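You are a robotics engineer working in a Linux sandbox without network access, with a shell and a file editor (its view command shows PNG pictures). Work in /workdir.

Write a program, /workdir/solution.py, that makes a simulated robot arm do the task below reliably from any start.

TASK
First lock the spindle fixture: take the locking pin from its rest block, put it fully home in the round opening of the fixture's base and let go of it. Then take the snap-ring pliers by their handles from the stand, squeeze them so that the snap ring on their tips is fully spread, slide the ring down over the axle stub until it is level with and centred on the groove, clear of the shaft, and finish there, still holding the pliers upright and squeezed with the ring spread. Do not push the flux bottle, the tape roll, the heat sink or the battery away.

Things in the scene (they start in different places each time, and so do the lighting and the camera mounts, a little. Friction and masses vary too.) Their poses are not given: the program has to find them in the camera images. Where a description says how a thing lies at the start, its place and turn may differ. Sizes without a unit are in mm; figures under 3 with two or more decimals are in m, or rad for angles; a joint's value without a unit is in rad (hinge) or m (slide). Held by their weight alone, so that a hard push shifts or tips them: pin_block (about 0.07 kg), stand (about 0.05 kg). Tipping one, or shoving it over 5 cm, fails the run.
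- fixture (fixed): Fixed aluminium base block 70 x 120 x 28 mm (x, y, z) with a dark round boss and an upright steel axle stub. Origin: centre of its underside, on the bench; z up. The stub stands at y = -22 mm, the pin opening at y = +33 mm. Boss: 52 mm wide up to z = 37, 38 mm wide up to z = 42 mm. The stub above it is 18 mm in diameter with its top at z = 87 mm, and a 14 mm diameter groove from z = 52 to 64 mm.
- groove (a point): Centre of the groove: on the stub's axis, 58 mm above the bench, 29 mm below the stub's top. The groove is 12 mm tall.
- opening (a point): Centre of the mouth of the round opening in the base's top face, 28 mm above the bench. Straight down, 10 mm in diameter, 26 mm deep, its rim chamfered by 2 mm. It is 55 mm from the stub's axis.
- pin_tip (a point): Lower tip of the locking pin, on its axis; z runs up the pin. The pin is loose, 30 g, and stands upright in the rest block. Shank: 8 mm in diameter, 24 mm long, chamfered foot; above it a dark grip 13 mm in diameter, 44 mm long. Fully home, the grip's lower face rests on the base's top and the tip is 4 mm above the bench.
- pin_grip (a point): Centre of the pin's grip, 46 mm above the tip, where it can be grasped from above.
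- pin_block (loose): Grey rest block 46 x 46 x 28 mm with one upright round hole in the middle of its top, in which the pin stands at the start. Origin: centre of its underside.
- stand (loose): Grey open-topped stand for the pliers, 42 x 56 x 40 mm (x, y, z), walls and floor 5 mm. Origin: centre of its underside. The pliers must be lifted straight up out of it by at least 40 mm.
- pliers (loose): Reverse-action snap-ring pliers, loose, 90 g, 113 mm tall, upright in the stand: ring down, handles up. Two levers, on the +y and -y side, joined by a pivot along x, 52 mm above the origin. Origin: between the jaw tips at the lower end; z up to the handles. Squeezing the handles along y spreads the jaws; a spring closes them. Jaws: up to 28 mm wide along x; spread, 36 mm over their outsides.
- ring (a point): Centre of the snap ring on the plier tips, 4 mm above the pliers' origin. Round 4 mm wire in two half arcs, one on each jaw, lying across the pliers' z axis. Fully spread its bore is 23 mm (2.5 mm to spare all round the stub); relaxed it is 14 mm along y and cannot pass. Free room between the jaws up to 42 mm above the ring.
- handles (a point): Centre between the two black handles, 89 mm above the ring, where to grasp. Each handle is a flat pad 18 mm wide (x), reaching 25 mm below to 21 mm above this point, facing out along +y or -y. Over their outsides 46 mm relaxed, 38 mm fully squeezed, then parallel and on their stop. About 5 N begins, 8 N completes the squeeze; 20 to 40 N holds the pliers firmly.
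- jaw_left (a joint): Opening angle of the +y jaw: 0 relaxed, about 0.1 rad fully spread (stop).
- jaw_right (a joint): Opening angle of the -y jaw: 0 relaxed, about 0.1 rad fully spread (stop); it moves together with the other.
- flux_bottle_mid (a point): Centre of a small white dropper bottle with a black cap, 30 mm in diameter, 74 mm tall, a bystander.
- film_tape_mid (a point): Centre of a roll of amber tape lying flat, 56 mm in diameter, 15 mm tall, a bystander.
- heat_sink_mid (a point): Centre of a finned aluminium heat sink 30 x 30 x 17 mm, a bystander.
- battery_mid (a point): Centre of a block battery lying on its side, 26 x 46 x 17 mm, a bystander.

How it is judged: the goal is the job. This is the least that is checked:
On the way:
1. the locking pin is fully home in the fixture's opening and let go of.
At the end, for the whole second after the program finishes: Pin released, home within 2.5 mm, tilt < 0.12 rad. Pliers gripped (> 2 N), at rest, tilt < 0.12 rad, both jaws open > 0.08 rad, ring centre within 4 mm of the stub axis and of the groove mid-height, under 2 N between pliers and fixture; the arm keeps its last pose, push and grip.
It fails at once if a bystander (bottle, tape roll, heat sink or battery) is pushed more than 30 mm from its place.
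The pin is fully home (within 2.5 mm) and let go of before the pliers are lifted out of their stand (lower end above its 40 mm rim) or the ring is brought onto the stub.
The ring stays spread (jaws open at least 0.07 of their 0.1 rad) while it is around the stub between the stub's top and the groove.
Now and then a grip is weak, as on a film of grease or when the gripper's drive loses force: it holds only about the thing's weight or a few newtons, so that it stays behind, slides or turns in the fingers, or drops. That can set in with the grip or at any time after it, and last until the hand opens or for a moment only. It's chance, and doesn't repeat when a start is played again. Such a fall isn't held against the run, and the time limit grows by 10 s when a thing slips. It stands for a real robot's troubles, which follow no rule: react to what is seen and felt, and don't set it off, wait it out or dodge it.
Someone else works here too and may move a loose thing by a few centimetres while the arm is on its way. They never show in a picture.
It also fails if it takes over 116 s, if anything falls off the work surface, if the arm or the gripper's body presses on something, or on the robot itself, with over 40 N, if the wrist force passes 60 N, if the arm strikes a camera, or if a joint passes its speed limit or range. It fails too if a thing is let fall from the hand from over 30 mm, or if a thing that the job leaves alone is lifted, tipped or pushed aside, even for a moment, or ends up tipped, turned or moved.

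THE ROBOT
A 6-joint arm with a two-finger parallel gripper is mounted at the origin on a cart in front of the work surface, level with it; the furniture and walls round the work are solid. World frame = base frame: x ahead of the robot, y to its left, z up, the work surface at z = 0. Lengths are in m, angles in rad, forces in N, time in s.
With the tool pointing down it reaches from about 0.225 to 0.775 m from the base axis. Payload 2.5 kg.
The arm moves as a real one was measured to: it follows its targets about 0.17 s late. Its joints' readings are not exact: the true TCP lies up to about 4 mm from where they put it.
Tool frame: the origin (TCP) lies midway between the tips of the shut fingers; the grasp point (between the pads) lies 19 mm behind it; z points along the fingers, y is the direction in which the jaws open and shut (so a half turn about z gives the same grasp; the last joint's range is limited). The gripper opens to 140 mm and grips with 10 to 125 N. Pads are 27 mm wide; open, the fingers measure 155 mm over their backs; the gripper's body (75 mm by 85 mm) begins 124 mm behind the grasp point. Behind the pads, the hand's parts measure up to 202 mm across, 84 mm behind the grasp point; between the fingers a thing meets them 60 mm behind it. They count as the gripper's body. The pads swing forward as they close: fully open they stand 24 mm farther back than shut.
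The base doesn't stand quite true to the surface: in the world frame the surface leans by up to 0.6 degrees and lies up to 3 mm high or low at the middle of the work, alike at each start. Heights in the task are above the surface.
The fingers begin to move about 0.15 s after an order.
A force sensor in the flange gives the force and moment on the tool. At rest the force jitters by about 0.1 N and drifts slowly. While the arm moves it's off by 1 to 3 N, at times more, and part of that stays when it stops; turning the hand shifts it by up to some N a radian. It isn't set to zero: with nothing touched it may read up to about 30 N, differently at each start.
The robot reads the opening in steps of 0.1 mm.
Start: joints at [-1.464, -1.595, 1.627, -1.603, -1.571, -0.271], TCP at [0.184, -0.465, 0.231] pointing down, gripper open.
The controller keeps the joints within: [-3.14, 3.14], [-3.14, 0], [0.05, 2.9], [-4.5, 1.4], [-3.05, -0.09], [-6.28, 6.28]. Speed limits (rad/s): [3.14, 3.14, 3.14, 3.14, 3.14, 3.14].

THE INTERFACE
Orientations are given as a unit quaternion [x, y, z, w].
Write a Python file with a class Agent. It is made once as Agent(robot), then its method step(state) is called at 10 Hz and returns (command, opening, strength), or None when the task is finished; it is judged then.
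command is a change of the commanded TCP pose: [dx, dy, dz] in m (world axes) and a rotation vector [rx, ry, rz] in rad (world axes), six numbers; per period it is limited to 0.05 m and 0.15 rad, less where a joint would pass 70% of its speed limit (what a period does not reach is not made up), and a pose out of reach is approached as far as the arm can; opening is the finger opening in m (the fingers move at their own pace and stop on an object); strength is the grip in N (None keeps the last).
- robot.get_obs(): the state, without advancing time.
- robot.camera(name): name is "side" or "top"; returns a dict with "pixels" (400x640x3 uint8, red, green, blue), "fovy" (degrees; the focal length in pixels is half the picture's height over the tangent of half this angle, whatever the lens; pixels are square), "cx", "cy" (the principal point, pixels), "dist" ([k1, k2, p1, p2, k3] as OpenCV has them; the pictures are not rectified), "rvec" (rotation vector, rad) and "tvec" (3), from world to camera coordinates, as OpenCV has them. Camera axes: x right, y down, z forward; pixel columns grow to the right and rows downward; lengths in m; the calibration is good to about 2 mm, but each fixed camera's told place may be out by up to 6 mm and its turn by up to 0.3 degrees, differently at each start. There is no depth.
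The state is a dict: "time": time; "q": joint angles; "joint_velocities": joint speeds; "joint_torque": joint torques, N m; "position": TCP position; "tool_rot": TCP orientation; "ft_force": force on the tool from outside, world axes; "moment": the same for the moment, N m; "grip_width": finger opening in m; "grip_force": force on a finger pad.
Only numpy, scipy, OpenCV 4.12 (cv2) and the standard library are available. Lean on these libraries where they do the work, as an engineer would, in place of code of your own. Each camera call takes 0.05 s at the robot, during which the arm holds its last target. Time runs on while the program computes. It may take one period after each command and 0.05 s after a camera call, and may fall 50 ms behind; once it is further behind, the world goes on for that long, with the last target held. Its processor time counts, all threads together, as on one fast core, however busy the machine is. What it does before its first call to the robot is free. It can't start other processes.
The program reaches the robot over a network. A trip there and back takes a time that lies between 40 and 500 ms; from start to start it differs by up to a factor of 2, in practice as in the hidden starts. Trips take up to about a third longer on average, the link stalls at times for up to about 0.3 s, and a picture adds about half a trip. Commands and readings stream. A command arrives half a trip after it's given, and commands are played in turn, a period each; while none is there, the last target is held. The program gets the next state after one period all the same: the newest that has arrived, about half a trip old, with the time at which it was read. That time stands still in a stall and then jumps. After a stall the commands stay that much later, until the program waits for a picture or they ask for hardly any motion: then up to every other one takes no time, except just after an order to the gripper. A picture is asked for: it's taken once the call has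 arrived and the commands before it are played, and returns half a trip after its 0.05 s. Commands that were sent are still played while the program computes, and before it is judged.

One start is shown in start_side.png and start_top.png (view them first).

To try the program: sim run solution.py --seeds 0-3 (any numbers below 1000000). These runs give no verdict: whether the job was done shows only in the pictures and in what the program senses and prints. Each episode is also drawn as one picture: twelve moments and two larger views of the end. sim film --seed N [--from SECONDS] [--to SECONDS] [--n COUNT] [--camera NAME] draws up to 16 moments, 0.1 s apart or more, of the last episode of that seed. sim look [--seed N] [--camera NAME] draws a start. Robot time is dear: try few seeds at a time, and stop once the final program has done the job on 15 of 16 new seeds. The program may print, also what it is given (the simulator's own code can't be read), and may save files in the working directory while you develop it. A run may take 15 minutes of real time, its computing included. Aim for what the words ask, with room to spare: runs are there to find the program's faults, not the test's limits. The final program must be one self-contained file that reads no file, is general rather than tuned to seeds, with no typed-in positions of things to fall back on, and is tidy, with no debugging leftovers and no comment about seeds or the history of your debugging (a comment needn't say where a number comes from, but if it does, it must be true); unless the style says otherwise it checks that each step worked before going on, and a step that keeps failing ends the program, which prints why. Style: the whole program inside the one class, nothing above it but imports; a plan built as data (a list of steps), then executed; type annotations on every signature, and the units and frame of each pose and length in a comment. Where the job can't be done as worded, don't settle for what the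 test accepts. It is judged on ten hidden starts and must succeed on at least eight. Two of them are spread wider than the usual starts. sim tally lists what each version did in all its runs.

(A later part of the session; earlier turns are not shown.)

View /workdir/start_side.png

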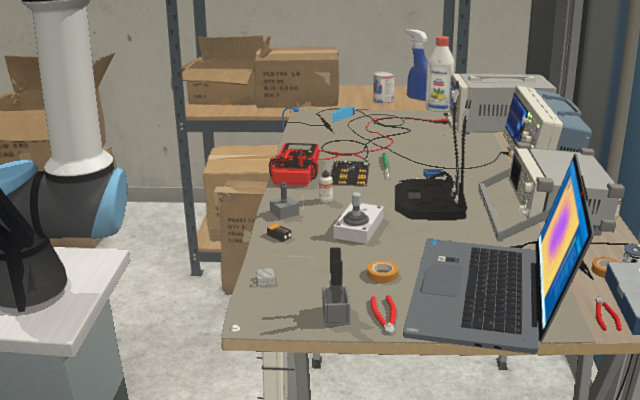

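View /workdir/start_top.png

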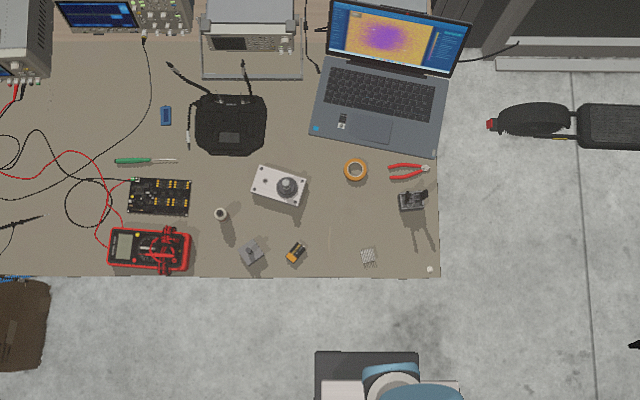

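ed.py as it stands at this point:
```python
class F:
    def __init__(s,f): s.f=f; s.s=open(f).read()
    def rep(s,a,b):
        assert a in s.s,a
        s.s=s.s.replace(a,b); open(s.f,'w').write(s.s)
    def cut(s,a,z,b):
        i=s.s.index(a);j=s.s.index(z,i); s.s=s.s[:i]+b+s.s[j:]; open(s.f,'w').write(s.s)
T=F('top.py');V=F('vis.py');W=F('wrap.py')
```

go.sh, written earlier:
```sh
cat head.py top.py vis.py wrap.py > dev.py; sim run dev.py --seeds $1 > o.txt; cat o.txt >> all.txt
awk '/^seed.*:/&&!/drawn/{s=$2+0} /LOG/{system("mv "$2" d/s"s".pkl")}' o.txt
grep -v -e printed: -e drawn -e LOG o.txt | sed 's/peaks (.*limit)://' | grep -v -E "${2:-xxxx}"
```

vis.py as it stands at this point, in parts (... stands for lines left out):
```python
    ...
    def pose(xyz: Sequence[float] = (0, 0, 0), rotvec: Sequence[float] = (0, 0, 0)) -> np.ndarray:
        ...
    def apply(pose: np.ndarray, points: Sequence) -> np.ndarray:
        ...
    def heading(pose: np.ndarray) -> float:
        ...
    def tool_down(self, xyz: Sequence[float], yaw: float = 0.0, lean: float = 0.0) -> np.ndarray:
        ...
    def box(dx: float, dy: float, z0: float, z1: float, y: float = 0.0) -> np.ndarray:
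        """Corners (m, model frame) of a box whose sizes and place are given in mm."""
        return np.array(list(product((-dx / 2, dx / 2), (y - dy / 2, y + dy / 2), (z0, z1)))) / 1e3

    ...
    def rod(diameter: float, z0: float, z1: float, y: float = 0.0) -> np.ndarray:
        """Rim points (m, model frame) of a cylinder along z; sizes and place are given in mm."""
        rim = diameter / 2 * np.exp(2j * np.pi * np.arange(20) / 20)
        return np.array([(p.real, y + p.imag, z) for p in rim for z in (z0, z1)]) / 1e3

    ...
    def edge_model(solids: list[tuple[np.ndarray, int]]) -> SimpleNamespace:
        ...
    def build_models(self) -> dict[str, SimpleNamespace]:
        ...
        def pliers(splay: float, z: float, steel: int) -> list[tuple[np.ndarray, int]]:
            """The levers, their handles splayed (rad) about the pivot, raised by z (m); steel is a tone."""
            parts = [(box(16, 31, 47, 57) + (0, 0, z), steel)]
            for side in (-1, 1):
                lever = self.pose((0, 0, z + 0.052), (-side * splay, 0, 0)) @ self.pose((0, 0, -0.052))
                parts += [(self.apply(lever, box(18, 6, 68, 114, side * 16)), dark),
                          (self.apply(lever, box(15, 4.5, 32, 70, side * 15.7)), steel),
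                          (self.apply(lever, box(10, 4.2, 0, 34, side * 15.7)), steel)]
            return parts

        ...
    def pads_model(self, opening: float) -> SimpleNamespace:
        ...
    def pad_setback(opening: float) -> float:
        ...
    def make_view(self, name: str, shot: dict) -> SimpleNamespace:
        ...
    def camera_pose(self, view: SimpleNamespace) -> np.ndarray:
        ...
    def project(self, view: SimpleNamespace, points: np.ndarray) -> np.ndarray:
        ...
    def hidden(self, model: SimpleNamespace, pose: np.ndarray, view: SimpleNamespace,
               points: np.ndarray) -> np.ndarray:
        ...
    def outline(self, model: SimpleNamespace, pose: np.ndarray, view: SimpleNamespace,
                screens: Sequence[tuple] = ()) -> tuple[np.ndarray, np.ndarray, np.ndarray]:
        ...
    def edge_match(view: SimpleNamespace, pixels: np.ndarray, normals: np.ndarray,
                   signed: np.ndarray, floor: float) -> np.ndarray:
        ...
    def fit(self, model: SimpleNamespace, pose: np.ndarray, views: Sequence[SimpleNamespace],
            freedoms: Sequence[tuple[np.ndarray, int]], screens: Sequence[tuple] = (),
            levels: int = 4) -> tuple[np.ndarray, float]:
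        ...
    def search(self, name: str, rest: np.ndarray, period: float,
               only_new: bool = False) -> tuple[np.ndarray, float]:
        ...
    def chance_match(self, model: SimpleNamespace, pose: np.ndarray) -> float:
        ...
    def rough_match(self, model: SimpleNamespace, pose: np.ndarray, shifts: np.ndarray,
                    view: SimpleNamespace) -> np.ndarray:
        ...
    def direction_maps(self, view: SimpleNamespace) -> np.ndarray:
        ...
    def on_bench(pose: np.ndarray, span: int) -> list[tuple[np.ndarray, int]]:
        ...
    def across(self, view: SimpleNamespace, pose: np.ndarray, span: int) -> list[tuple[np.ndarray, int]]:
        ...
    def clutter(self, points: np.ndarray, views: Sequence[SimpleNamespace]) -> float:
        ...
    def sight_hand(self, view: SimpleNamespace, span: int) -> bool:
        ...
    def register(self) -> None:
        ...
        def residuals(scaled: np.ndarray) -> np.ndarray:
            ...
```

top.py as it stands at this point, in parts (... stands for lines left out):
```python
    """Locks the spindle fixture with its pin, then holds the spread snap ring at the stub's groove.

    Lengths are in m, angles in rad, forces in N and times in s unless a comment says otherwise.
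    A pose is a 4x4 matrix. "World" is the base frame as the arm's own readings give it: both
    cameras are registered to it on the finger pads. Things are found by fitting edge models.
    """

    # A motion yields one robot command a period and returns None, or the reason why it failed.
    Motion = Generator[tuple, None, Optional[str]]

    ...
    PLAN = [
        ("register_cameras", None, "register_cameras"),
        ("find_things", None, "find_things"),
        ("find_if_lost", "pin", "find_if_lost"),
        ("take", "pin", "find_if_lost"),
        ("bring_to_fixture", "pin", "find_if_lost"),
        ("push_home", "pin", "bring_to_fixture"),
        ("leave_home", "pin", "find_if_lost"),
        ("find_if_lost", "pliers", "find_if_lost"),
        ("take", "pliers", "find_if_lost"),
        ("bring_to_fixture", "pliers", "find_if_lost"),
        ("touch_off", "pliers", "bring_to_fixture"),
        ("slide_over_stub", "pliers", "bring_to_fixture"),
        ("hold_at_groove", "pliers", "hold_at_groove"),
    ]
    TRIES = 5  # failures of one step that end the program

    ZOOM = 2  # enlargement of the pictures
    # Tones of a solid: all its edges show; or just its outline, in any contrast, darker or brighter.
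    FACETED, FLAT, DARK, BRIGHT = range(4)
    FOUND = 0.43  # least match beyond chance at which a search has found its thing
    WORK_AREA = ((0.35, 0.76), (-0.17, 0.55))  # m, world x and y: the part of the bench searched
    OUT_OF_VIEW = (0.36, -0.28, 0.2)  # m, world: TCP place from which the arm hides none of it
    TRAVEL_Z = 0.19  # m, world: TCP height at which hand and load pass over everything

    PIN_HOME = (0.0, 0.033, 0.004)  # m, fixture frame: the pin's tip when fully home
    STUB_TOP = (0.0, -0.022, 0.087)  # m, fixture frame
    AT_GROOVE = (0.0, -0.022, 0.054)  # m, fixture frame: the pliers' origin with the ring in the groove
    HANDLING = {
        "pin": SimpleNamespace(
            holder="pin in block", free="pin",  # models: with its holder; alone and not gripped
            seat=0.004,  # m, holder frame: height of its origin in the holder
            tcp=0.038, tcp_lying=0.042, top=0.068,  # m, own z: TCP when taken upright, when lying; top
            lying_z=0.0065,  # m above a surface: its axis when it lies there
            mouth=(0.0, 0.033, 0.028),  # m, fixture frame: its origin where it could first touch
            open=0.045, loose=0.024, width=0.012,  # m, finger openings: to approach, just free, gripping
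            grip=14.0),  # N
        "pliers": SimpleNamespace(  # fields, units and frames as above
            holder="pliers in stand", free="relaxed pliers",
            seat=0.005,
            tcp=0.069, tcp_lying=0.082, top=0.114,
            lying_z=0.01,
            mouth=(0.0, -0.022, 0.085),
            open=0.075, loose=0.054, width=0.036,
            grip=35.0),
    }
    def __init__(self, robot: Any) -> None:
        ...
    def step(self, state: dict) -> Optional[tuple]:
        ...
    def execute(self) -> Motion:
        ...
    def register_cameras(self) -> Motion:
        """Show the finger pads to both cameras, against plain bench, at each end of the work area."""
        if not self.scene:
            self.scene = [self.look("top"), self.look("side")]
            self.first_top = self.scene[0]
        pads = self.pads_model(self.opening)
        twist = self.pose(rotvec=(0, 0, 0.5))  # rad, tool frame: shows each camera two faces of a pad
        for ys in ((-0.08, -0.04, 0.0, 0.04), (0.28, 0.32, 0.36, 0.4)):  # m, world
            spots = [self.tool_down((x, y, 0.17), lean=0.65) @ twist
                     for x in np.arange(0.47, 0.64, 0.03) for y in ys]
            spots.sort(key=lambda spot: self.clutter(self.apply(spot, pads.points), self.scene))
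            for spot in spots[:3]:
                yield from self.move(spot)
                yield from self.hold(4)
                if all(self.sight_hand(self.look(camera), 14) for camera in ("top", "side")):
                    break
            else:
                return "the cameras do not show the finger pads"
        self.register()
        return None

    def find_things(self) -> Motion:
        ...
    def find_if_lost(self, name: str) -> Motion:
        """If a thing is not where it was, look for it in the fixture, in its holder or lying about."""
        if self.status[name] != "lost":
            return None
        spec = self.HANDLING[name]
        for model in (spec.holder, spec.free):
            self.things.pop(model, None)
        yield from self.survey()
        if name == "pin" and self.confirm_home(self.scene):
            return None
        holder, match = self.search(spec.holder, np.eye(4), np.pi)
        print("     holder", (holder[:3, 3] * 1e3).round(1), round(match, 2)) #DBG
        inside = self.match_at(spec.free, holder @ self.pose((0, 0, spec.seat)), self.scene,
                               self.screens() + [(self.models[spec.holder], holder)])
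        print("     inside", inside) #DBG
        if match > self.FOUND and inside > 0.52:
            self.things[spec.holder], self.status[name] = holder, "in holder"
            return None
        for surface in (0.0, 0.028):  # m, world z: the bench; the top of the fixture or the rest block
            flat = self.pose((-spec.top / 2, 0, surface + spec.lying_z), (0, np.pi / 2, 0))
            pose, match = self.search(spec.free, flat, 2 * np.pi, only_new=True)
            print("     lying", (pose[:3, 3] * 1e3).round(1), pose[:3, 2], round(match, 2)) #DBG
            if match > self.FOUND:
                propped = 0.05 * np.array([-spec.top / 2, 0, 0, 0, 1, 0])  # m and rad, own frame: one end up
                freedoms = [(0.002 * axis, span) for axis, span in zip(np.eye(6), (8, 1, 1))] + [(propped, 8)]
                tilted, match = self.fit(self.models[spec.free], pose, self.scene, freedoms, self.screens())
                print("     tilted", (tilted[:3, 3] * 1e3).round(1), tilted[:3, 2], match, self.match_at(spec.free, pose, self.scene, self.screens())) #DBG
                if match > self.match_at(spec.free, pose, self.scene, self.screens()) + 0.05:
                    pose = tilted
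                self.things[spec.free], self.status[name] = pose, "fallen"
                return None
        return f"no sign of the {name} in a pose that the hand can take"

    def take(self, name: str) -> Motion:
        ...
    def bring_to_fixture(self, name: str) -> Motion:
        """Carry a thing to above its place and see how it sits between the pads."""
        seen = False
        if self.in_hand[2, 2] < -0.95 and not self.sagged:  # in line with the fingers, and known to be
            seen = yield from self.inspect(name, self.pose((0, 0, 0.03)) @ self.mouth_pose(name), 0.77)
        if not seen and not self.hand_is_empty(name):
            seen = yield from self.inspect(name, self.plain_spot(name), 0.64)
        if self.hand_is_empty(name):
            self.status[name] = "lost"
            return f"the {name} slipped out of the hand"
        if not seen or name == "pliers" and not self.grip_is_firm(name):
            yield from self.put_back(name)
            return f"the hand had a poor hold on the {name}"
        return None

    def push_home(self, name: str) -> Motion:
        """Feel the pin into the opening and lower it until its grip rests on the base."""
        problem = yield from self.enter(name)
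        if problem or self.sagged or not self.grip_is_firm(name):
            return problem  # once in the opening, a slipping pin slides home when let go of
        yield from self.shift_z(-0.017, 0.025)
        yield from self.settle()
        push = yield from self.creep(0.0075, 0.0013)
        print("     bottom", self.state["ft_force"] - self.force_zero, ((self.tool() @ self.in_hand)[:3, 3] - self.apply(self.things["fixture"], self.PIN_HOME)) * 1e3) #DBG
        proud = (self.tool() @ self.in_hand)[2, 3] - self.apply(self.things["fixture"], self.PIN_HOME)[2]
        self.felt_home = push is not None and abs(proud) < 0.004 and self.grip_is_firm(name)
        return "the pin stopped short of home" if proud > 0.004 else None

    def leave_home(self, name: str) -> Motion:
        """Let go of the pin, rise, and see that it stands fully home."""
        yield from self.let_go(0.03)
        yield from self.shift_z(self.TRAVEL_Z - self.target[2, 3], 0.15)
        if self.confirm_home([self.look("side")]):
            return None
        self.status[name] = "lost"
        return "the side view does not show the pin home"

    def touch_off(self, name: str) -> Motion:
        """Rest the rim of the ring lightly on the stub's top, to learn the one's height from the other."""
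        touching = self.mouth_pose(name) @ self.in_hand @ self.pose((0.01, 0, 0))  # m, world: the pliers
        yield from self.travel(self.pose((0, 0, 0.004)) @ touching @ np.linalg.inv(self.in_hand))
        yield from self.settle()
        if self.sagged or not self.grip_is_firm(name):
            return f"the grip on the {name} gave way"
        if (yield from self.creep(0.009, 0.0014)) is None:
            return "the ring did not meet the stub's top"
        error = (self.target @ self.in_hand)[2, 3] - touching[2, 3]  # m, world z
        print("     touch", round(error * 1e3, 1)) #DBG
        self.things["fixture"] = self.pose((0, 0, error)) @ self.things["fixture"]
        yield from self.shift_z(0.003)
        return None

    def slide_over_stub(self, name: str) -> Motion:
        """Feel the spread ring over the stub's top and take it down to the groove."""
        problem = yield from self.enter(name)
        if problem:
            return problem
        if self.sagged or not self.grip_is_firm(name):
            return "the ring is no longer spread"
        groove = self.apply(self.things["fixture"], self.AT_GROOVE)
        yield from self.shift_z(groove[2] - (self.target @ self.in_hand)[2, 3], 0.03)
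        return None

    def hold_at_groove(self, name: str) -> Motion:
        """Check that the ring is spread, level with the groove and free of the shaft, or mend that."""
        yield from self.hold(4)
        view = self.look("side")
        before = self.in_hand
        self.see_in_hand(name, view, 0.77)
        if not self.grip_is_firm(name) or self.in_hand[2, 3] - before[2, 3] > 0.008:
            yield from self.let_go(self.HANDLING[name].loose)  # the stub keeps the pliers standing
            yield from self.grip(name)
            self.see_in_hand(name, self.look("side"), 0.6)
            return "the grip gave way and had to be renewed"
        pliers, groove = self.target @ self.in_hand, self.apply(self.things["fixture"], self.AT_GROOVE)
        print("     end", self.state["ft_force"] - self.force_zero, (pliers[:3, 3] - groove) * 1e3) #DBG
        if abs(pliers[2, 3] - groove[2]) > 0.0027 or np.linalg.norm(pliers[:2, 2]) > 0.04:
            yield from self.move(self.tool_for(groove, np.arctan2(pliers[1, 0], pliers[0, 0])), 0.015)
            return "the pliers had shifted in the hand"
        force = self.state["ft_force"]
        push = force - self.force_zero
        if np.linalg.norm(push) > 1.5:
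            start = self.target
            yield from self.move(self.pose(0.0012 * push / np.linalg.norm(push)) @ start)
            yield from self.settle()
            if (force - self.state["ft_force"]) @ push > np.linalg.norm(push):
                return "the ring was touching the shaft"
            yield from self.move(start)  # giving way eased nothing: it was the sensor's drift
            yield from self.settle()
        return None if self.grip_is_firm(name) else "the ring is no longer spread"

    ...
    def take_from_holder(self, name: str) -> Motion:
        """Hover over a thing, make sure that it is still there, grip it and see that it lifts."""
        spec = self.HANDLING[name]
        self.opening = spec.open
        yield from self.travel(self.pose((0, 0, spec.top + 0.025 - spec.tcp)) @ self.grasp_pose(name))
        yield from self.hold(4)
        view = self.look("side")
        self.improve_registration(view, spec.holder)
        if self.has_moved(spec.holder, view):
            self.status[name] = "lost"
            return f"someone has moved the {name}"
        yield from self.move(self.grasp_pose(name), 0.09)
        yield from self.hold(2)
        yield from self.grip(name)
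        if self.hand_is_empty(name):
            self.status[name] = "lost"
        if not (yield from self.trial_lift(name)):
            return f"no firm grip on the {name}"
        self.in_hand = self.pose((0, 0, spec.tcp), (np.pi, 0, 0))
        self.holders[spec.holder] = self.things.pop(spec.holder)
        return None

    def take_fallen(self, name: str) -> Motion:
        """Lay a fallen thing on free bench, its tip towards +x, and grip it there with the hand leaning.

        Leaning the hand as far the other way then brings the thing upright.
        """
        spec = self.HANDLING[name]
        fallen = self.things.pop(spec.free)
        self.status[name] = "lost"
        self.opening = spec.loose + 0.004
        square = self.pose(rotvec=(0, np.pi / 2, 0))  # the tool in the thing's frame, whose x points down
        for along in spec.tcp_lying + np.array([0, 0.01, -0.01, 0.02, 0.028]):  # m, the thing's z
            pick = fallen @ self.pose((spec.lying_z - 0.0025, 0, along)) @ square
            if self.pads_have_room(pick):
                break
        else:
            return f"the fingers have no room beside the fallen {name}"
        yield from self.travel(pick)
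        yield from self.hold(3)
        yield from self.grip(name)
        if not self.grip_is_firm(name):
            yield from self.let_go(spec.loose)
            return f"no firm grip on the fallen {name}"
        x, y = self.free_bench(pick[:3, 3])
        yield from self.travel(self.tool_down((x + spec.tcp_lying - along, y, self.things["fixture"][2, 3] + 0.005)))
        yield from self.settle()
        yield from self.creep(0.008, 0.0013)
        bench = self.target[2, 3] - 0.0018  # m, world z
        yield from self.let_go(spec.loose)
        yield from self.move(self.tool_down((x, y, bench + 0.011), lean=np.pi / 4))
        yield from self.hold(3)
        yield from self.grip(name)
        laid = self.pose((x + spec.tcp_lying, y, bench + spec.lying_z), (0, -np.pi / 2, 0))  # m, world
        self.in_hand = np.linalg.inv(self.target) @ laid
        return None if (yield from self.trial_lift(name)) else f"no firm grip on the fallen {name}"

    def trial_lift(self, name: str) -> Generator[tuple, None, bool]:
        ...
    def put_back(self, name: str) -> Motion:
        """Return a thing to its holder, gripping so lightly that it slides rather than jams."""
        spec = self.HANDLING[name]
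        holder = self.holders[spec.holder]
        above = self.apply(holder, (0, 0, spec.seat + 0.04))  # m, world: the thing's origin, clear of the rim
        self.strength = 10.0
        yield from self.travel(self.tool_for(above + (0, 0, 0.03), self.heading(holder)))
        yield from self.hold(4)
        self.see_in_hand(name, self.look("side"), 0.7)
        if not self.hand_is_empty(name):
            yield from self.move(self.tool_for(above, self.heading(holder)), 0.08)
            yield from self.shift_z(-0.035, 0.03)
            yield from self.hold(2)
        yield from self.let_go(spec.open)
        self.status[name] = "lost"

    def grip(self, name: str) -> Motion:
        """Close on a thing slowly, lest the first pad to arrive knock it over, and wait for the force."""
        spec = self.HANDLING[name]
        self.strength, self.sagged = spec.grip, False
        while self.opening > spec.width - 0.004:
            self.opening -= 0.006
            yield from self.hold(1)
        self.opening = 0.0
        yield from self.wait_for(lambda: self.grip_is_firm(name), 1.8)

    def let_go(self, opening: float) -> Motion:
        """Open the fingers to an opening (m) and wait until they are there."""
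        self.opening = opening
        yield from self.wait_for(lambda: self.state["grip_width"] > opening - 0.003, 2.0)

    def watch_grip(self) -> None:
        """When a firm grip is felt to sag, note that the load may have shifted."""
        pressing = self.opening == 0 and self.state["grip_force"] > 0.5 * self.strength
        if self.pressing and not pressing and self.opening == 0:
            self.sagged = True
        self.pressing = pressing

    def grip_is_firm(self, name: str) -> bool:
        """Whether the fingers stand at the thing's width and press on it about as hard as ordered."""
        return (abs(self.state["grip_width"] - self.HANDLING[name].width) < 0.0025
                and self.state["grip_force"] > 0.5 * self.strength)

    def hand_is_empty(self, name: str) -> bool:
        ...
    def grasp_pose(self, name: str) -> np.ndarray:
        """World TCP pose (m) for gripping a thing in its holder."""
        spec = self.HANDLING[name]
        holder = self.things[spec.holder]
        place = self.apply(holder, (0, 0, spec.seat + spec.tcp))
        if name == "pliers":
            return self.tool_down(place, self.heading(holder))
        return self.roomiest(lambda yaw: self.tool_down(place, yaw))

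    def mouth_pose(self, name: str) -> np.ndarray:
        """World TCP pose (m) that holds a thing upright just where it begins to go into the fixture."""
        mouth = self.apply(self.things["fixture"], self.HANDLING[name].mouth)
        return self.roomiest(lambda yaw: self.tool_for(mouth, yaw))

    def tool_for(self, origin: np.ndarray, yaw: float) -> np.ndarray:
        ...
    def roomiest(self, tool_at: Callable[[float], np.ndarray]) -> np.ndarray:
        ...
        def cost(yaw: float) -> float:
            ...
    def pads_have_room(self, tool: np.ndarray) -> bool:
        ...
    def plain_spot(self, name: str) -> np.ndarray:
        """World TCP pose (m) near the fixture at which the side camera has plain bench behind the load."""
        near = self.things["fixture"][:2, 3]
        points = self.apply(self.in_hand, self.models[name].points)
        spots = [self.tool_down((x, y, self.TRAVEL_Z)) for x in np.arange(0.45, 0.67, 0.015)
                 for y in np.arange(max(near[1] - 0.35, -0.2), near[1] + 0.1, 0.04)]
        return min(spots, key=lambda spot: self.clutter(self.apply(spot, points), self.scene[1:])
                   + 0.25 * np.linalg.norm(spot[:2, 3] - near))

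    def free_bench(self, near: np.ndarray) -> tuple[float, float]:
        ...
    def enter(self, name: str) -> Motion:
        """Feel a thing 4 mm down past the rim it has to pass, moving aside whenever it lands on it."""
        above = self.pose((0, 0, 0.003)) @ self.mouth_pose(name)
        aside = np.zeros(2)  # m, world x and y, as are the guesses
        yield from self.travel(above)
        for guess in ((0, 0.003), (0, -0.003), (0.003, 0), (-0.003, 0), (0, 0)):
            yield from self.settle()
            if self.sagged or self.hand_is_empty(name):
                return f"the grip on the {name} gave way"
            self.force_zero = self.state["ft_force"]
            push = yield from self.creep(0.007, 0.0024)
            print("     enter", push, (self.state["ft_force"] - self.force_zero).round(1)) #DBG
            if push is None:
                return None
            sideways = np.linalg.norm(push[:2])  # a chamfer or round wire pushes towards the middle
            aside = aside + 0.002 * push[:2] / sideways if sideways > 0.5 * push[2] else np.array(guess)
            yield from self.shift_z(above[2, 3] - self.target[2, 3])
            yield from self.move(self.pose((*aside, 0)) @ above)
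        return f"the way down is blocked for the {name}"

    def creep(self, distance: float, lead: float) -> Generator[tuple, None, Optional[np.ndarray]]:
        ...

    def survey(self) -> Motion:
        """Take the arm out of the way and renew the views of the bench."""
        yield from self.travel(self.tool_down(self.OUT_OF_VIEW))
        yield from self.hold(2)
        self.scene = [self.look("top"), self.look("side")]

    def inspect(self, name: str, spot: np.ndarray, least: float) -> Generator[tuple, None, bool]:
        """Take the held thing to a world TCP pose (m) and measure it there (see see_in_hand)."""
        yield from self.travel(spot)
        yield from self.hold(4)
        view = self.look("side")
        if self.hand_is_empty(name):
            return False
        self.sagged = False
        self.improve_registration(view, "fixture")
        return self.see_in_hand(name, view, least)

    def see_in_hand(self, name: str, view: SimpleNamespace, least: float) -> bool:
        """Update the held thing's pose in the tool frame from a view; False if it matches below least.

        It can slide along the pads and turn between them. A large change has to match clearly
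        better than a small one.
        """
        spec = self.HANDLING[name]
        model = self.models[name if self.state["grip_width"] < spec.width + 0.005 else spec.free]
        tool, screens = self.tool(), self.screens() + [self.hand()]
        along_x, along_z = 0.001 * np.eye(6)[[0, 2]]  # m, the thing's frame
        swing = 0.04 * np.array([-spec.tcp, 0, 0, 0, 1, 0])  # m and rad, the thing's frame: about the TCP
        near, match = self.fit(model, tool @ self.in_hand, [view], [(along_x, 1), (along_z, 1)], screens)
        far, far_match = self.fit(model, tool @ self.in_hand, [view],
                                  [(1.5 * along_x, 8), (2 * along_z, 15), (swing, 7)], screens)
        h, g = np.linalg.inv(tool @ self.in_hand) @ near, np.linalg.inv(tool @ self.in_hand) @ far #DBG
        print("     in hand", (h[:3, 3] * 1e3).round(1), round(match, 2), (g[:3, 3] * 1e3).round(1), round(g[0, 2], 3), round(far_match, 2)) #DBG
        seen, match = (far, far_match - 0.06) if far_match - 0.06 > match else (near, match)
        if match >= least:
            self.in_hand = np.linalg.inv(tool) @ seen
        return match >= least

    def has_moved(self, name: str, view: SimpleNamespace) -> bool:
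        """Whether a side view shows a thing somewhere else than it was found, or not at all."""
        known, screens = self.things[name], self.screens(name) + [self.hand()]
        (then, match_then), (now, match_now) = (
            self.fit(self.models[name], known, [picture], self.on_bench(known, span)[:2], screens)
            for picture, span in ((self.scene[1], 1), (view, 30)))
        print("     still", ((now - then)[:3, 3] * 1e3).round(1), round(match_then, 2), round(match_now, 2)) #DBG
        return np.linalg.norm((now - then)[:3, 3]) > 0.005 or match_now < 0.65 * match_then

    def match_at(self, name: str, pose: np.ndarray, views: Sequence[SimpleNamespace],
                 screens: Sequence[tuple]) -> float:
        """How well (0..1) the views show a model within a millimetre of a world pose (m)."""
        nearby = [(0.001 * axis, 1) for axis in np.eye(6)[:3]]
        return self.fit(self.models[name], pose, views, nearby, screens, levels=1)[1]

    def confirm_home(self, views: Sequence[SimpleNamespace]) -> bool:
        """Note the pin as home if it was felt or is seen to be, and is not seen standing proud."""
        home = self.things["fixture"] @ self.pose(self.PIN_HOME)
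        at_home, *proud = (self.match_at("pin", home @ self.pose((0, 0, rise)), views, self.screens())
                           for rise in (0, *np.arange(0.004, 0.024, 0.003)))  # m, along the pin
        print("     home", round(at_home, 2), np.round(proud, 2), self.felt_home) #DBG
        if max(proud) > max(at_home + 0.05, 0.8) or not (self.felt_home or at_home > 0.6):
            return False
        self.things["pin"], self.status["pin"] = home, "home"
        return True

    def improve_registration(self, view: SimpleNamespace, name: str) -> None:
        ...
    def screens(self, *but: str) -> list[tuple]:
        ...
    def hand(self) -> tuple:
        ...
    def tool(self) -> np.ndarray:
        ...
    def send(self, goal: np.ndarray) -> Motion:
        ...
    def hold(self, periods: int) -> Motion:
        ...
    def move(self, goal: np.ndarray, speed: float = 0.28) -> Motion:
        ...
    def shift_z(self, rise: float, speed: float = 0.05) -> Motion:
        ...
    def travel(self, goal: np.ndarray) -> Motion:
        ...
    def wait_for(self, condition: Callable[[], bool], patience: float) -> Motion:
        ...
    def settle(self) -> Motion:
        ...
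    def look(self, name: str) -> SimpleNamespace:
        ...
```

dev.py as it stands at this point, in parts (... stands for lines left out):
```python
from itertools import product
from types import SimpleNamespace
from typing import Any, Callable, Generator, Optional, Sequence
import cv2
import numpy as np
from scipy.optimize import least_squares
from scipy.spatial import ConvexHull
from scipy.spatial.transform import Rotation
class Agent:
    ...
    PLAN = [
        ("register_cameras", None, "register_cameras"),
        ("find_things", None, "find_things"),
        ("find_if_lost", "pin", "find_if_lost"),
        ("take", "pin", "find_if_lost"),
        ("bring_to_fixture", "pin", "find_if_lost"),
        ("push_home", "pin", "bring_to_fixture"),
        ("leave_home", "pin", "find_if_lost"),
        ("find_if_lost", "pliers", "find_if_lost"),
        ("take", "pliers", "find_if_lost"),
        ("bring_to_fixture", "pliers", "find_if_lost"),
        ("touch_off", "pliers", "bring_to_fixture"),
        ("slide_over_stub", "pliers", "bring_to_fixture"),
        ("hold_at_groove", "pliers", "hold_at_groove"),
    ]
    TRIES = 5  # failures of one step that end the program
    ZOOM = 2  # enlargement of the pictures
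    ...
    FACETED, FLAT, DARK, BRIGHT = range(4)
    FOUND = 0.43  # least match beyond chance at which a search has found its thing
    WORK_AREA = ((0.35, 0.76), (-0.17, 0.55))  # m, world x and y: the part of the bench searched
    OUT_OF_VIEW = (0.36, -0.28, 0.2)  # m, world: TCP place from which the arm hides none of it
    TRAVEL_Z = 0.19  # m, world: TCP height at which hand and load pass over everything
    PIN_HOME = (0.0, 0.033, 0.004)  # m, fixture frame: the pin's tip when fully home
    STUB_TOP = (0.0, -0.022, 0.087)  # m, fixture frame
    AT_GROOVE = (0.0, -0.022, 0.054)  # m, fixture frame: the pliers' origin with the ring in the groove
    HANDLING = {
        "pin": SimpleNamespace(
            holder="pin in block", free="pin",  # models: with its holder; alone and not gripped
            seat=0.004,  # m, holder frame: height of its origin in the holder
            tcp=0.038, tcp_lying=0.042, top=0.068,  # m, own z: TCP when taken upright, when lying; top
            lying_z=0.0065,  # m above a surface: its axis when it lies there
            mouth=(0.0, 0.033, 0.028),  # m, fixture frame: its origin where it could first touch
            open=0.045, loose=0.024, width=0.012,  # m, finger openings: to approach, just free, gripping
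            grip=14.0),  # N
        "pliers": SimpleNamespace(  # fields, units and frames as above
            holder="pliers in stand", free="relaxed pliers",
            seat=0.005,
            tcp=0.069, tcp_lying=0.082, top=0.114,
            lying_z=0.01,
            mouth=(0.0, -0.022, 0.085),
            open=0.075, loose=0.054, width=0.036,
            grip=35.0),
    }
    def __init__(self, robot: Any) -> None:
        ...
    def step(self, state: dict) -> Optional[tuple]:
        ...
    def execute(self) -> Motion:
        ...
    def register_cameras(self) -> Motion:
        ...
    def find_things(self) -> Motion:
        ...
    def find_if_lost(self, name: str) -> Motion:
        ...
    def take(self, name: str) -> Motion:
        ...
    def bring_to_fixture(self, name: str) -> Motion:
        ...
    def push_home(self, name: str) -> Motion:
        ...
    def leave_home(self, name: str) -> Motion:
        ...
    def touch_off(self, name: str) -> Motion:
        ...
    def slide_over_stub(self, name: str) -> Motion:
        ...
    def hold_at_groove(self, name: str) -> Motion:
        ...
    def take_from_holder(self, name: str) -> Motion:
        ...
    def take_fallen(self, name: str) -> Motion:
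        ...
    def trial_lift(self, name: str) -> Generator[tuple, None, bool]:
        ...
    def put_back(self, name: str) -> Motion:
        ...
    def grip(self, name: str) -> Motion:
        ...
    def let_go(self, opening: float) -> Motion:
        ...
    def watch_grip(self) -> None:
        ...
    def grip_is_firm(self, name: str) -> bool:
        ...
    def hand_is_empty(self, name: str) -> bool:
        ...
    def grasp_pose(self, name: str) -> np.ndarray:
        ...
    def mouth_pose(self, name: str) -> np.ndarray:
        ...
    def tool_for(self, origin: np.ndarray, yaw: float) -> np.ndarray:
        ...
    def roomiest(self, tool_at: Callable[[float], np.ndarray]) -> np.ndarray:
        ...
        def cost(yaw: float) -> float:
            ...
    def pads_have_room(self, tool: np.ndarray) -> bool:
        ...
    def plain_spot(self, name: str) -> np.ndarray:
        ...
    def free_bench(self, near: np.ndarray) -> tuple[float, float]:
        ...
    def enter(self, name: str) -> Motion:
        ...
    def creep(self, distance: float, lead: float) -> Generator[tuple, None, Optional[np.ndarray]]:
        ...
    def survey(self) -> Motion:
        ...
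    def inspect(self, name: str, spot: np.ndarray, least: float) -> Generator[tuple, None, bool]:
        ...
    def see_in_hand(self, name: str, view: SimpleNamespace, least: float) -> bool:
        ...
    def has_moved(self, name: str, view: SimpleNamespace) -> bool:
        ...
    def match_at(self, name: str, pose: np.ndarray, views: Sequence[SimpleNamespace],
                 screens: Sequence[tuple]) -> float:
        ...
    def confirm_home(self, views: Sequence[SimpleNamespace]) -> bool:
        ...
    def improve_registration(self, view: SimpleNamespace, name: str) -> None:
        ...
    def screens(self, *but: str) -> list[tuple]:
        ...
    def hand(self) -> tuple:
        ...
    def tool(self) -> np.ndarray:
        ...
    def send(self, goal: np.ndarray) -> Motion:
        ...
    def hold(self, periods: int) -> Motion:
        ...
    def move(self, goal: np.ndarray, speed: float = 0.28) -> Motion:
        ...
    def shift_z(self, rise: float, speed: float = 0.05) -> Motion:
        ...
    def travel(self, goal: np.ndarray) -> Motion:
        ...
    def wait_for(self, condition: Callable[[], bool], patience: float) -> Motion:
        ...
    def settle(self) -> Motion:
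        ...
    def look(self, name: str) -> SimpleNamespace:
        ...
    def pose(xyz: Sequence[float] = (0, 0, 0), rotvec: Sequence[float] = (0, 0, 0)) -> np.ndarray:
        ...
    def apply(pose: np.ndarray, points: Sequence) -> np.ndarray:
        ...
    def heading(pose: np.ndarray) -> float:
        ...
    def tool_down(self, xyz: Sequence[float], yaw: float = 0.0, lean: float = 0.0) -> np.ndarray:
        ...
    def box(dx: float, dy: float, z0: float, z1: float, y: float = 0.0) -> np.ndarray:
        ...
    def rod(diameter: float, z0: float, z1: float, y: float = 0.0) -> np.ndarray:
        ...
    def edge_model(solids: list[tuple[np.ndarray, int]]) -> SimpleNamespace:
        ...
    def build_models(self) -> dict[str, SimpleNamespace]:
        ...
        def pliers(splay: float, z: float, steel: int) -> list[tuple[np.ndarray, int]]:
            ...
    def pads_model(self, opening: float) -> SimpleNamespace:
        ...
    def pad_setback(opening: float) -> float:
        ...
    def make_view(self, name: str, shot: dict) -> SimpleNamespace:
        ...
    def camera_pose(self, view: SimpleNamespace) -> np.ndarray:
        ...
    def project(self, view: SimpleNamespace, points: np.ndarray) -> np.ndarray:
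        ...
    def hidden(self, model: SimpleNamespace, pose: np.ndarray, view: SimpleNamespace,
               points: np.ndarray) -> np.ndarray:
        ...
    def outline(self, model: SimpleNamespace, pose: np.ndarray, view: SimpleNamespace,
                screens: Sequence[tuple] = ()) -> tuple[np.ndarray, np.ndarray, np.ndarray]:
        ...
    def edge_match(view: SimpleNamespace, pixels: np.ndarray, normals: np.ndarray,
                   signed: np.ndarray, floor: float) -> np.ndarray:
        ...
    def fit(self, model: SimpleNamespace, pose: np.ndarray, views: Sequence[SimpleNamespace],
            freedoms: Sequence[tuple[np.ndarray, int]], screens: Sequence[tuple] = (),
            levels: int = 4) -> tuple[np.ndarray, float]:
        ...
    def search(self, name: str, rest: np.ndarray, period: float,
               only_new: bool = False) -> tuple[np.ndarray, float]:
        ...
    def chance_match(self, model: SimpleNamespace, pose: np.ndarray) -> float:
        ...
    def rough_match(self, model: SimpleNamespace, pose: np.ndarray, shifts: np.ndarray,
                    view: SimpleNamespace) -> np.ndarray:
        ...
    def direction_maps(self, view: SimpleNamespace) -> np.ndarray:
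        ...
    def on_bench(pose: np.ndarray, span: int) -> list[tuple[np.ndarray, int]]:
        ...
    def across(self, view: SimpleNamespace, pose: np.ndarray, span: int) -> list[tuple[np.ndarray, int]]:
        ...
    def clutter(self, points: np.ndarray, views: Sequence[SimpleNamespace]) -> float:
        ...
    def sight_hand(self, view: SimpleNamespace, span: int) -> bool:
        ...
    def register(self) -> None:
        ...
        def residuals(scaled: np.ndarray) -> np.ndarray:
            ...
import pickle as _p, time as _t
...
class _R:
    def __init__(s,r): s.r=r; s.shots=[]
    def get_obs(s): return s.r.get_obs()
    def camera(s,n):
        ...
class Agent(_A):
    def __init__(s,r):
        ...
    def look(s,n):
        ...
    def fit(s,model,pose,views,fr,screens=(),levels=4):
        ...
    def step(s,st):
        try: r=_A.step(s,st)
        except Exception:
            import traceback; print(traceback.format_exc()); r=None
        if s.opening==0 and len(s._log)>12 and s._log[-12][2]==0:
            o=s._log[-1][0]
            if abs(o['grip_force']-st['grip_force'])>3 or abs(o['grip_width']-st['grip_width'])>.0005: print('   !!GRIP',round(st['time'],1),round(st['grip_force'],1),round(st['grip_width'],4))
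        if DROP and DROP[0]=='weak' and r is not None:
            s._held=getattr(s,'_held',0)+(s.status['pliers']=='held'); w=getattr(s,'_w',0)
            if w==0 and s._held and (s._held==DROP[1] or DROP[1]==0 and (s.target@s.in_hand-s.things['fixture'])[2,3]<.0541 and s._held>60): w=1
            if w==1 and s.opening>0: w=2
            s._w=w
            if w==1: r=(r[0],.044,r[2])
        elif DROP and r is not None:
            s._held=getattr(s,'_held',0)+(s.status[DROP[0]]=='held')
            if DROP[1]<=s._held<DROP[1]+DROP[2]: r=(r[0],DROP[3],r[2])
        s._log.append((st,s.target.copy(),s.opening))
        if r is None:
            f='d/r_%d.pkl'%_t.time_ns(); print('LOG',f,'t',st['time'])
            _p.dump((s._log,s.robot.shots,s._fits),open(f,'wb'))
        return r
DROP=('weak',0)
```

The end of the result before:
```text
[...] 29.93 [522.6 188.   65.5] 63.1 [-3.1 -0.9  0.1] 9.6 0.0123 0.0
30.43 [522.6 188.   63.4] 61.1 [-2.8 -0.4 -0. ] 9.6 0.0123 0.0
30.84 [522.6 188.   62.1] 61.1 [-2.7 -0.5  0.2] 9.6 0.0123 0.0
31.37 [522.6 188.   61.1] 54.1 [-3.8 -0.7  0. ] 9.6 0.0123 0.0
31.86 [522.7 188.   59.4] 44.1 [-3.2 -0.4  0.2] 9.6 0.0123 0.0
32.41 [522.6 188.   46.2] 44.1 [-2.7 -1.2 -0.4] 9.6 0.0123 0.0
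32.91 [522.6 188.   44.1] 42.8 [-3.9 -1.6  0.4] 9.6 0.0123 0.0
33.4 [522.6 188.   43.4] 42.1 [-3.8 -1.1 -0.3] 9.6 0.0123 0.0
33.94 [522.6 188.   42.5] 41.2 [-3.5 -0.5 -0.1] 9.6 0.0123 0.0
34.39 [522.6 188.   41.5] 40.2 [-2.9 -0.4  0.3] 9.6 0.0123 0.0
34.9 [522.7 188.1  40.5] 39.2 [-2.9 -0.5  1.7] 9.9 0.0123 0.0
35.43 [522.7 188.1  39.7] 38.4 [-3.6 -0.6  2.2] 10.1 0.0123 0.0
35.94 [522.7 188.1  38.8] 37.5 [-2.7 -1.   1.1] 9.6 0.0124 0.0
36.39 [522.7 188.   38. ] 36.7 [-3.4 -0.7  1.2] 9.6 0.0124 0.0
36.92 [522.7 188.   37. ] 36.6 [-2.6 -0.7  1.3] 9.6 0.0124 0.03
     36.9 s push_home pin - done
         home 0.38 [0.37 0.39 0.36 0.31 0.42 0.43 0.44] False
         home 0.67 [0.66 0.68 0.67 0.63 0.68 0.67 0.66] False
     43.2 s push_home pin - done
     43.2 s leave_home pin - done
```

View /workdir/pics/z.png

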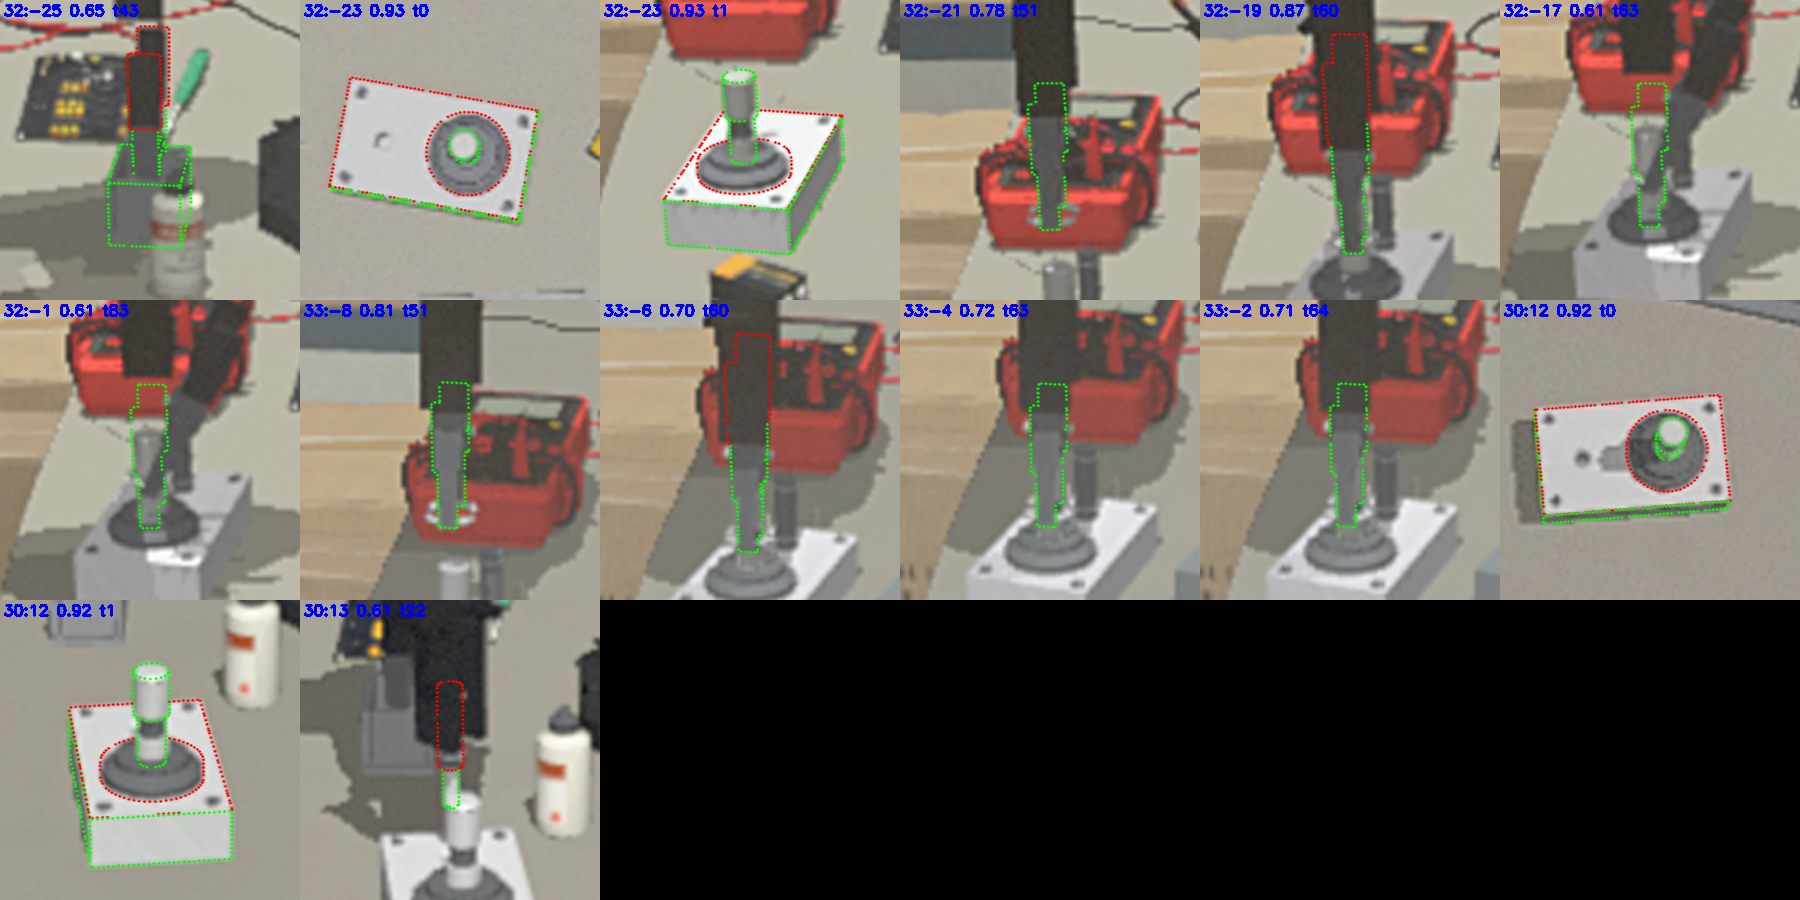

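```bash
cd /workdir; python3 - <<'E'
from ed import *
V.rep("box(16, 31, 47, 57)","box(16, 31, 48, 58)");V.rep("4.5, 32, 70","4.5, 34, 70");V.rep("4.2, 0, 34","4.2, 2, 36")
T.rep("0.5 * self.strength","0.8 * self.strength")
T.rep("self.pose((0, 0, 0.004)) @ touching","self.pose((0, 0, 0.005)) @ touching");T.rep("creep(0.009, 0.0014)","creep(0.01, 0.0014)")
T.rep("> 0.005 or match_now","> 0.01 or match_now")
T.rep("self.mouth_pose(name), 0.77)","self.mouth_pose(name), lenient=False)")
T.rep("self.plain_spot(name), 0.64)","self.plain_spot(name), lenient=True)")
T.rep("spot: np.ndarray, least: float)","spot: np.ndarray, lenient: bool)")
T.rep("see_in_hand(name, view, least)","see_in_hand(name, view, lenient)")
T.rep('self.look("side"), 0.7)','self.look("side"), lenient=True)')
T.cut('    def see_in_hand','        spec = self','''    def see_in_hand(self, name: str, view: SimpleNamespace, lenient: bool) -> bool:
        """Update the held thing's pose in the tool frame from a view; False if it does not show.

        It can slide along the pads and turn between them. A large change has to match clearly
        better than a small one. Be lenient against a plain background or when a slip was felt.
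        """
''')
T.rep("[(along_x, 1), (along_z, 1)], screens)","[(along_x, span), (along_z, span)], screens)")
T.rep("        near, match = self.fit(","        span, least, least_far = (3, 0.62, 0.69) if lenient else (1, 0.77, 0.87)\n        near, match = self.fit(")
T.cut("        seen, match = (far,","    def has_moved",'''        seen, good = (far, far_match > least_far) if far_match > match + 0.06 else (near, match > least)
        if good:
            self.in_hand = np.linalg.inv(tool) @ seen
        return good

''')
T.cut('''        before = self.in_hand
''','        force = self.state["ft_force"]\n','''        if self.hand_is_empty(name):
            return "the pliers have slipped out of the hand on the stub"
        if not self.grip_is_firm(name):
            yield from self.renew_grip(name)
            return "the grip gave way and had to be renewed"
        slipped, self.sagged = self.sagged, False
        self.see_in_hand(name, view, lenient=slipped)
        pliers, groove = self.target @ self.in_hand, self.apply(self.things["fixture"], self.AT_GROOVE)  # m, world
        print("     end", self.state["ft_force"] - self.force_zero, (pliers[:3, 3] - groove) * 1e3) #DBG
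        if slipped or abs(pliers[2, 3] - groove[2]) > 0.003 or np.linalg.norm(pliers[:2, 2]) > 0.04:
            yield from self.move(self.tool_for(groove, np.arctan2(pliers[1, 0], pliers[0, 0])), 0.015)
            return "the pliers had shifted in the hand"
''')
T.rep("    def let_go",'''    def renew_grip(self, name: str) -> Motion:
        """Open and close again so briefly that the thing has no time to topple."""
        self.opening = self.HANDLING[name].loose
        yield from self.hold(2)
        self.opening, self.sagged = 0.0, True
        yield from self.hold(8)
        yield from self.wait_for(lambda: self.grip_is_firm(name), 1.0)

    def let_go''')
# units and frames of the remaining lengths and poses
T.rep("""    Lengths are in m, angles in rad, forces in N and times in s unless a comment says otherwise.
""","""    Lengths are in m, angles in rad, forces in N and times in s, and places, offsets and poses are
    in the world frame, unless a comment says otherwise.
""")
for a,c in [
 ("for x in np.arange(0.47, 0.64, 0.03) for y in ys]","m, world: TCP poses"),
 ("(0, np.pi / 2, 0))\n            pose, match",None),
 ("yield from self.shift_z(-0.017, 0.025)","m, world z: to just short of home"),
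 ("push = yield from self.creep(0.0075, 0.0013)","m, world z"),
 ("yield from self.let_go(0.03)","m between the pads"),
 ("yield from self.shift_z(0.003)","m, world z"),
 ('groove = self.apply(self.things["fixture"], self.AT_GROOVE)\n',None),
 ("yield from self.shift_z(-0.035, 0.03)","m, world z: to just short of its seat"),
 ("place = self.apply(holder, (0, 0, spec.seat + spec.tcp))","m, world"),
 ('mouth = self.apply(self.things["fixture"], self.HANDLING[name].mouth)',"m, world"),
 ("above = self.pose((0, 0, 0.003)) @ self.mouth_pose(name)","m, world: TCP pose"),
 ('home = self.things["fixture"] @ self.pose(self.PIN_HOME)',"m, world: the pin's pose"),
 ("pick = fallen @ self.pose((spec.lying_z - 0.0025, 0, along)) @ square","m, world: TCP pose"),
 ('near = self.things["fixture"][:2, 3]',"m, world x and y"),
 ("self.opening = spec.loose + 0.004","m between the pads"),
 ("self.opening -= 0.006","m a period"),
 ("yield from self.move(self.pose(0.0012 * push / np.linalg.norm(push)) @ start)","m, world"),
 ("nearby = [(0.001 * axis, 1) for axis in np.eye(6)[:3]]","m, model frame"),
 ("flat = self.pose((-spec.top / 2, 0, surface + spec.lying_z), (0, np.pi / 2, 0))","m, world"),
]:
    if c: T.rep(a,a+"  # "+c)
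T.rep('        groove = self.apply(self.things["fixture"], self.AT_GROOVE)\n','        groove = self.apply(self.things["fixture"], self.AT_GROOVE)  # m, world\n')
T.rep('        proud = (self.tool() @ self.in_hand)[2, 3] - self.apply(self.things["fixture"], self.PIN_HOME)[2]','''        home = self.apply(self.things["fixture"], self.PIN_HOME)  # m, world
        proud = (self.tool() @ self.in_hand)[2, 3] - home[2]  # m, world z''')
T.rep("        yield from self.travel(self.pose((0, 0, spec.top + 0.025 - spec.tcp)) @ self.grasp_pose(name))","        hover = self.pose((0, 0, spec.top + 0.025 - spec.tcp)) @ self.grasp_pose(name)  # m, world: TCP pose\n        yield from self.travel(hover)")
T.rep("            seen = yield from self.inspect(name, self.pose((0, 0, 0.03)) @ self.mouth_pose(name), lenient=False)","            hover = self.pose((0, 0, 0.03)) @ self.mouth_pose(name)  # m, world: TCP pose\n            seen = yield from self.inspect(name, hover, lenient=False)")
T.rep('f"someone has moved the {name}"','f"the side view no longer shows the {name} in the same place"')
E
DROP="('weak',0)" bash go.sh 32-33 'sight|- done|found|still|enter None|home [0-9]|GRIP'
cat head.py top.py vis.py | grep -v '#DBG' > solution.py; wc solution.py; awk 'length>120' solution.py; grep -n print solution.py
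```

```text
seed 32: ran (70.08 s, 3.98 s of it while the program computed)
   {'wrist_N': 17.12, 'joint_speed': 0.39}
         in hand [ 0.9  0.  -1.3] 0.64 [ 0.9  0.  -1.3] -0.01 0.65
         in hand [0.2 0.  0.5] 0.95 [ 0.6 -0.   0.5] -0.015 0.94
         bottom [-3.39 -1.23  9.76] [0.2  0.06 1.68]
         in hand [-1.1  0.   0.4] 0.75 [-1.4  0.   0.5] 0.01 0.76
         in hand [-1.5 -0.   1.9] 0.89 [-1.9  0.   1.7] 0.025 0.92
         touch 3.3
    65.7 s, hold_at_groove: the grip gave way and had to be renewed.
         in hand [ 0.4  0.  -3.7] 0.85 [-0.1 -0.  -3.7] 0.015 0.86
         end [-0.1   0.83  0.91] [ 0.38  0.   -3.75]
    67.3 s, hold_at_groove: the pliers had shifted in the hand.
         in hand [ 0.1  0.  -1.5] 0.83 [ 0.   0.  -1.5] 0.005 0.83
         end [-0.25  0.28  0.69] [ 0.13  0.   -1.5 ]
    Done: the pin is home and the spread ring is held at the groove.
seed 33: ran (67.04 s, 3.61 s of it while the program computed)
   {'wrist_N': 12.43, 'joint_speed': 0.39}
         in hand [ 0.4 -0.   0.4] 0.62 [-10.8   0.  -16.2] 0.065 0.42
         in hand [0.5 0.  0.2] 0.84 [0.2 0.  0.2] 0.02 0.84
         bottom [-0.19 -1.06  7.41] [ 0.28  0.11 -0.5 ]
         in hand [-1.   0.  -1.7] 0.81 [-1.2  0.  -1.8] 0.015 0.8
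         touch 0.8
    62.8 s, hold_at_groove: the grip gave way and had to be renewed.
         in hand [0.5 0.  1.6] 0.7 [22.4  0.   2.7] -0.115 0.64
         end [-0.69  0.78  1.  ] [0.5  0.   1.62]
    64.3 s, hold_at_groove: the pliers had shifted in the hand.
         in hand [-0.2  0.  -0.3] 0.66 [ 22.3   0.  -24.6] -0.11 0.62
         end [-0.13  0.64  0.53] [0. 0. 0.]
    Done: the pin is home and the spread ring is held at the groove.
2 run
  989  6719 56090 solution.py
116:            print(f"{self.state['time']:.1f} s, {method}: {problem}.")
118:                print(f"Giving up: {method} has failed {self.TRIES} times.")
121:        print("Done: the pin is home and the spread ring is held at the groove.")
```

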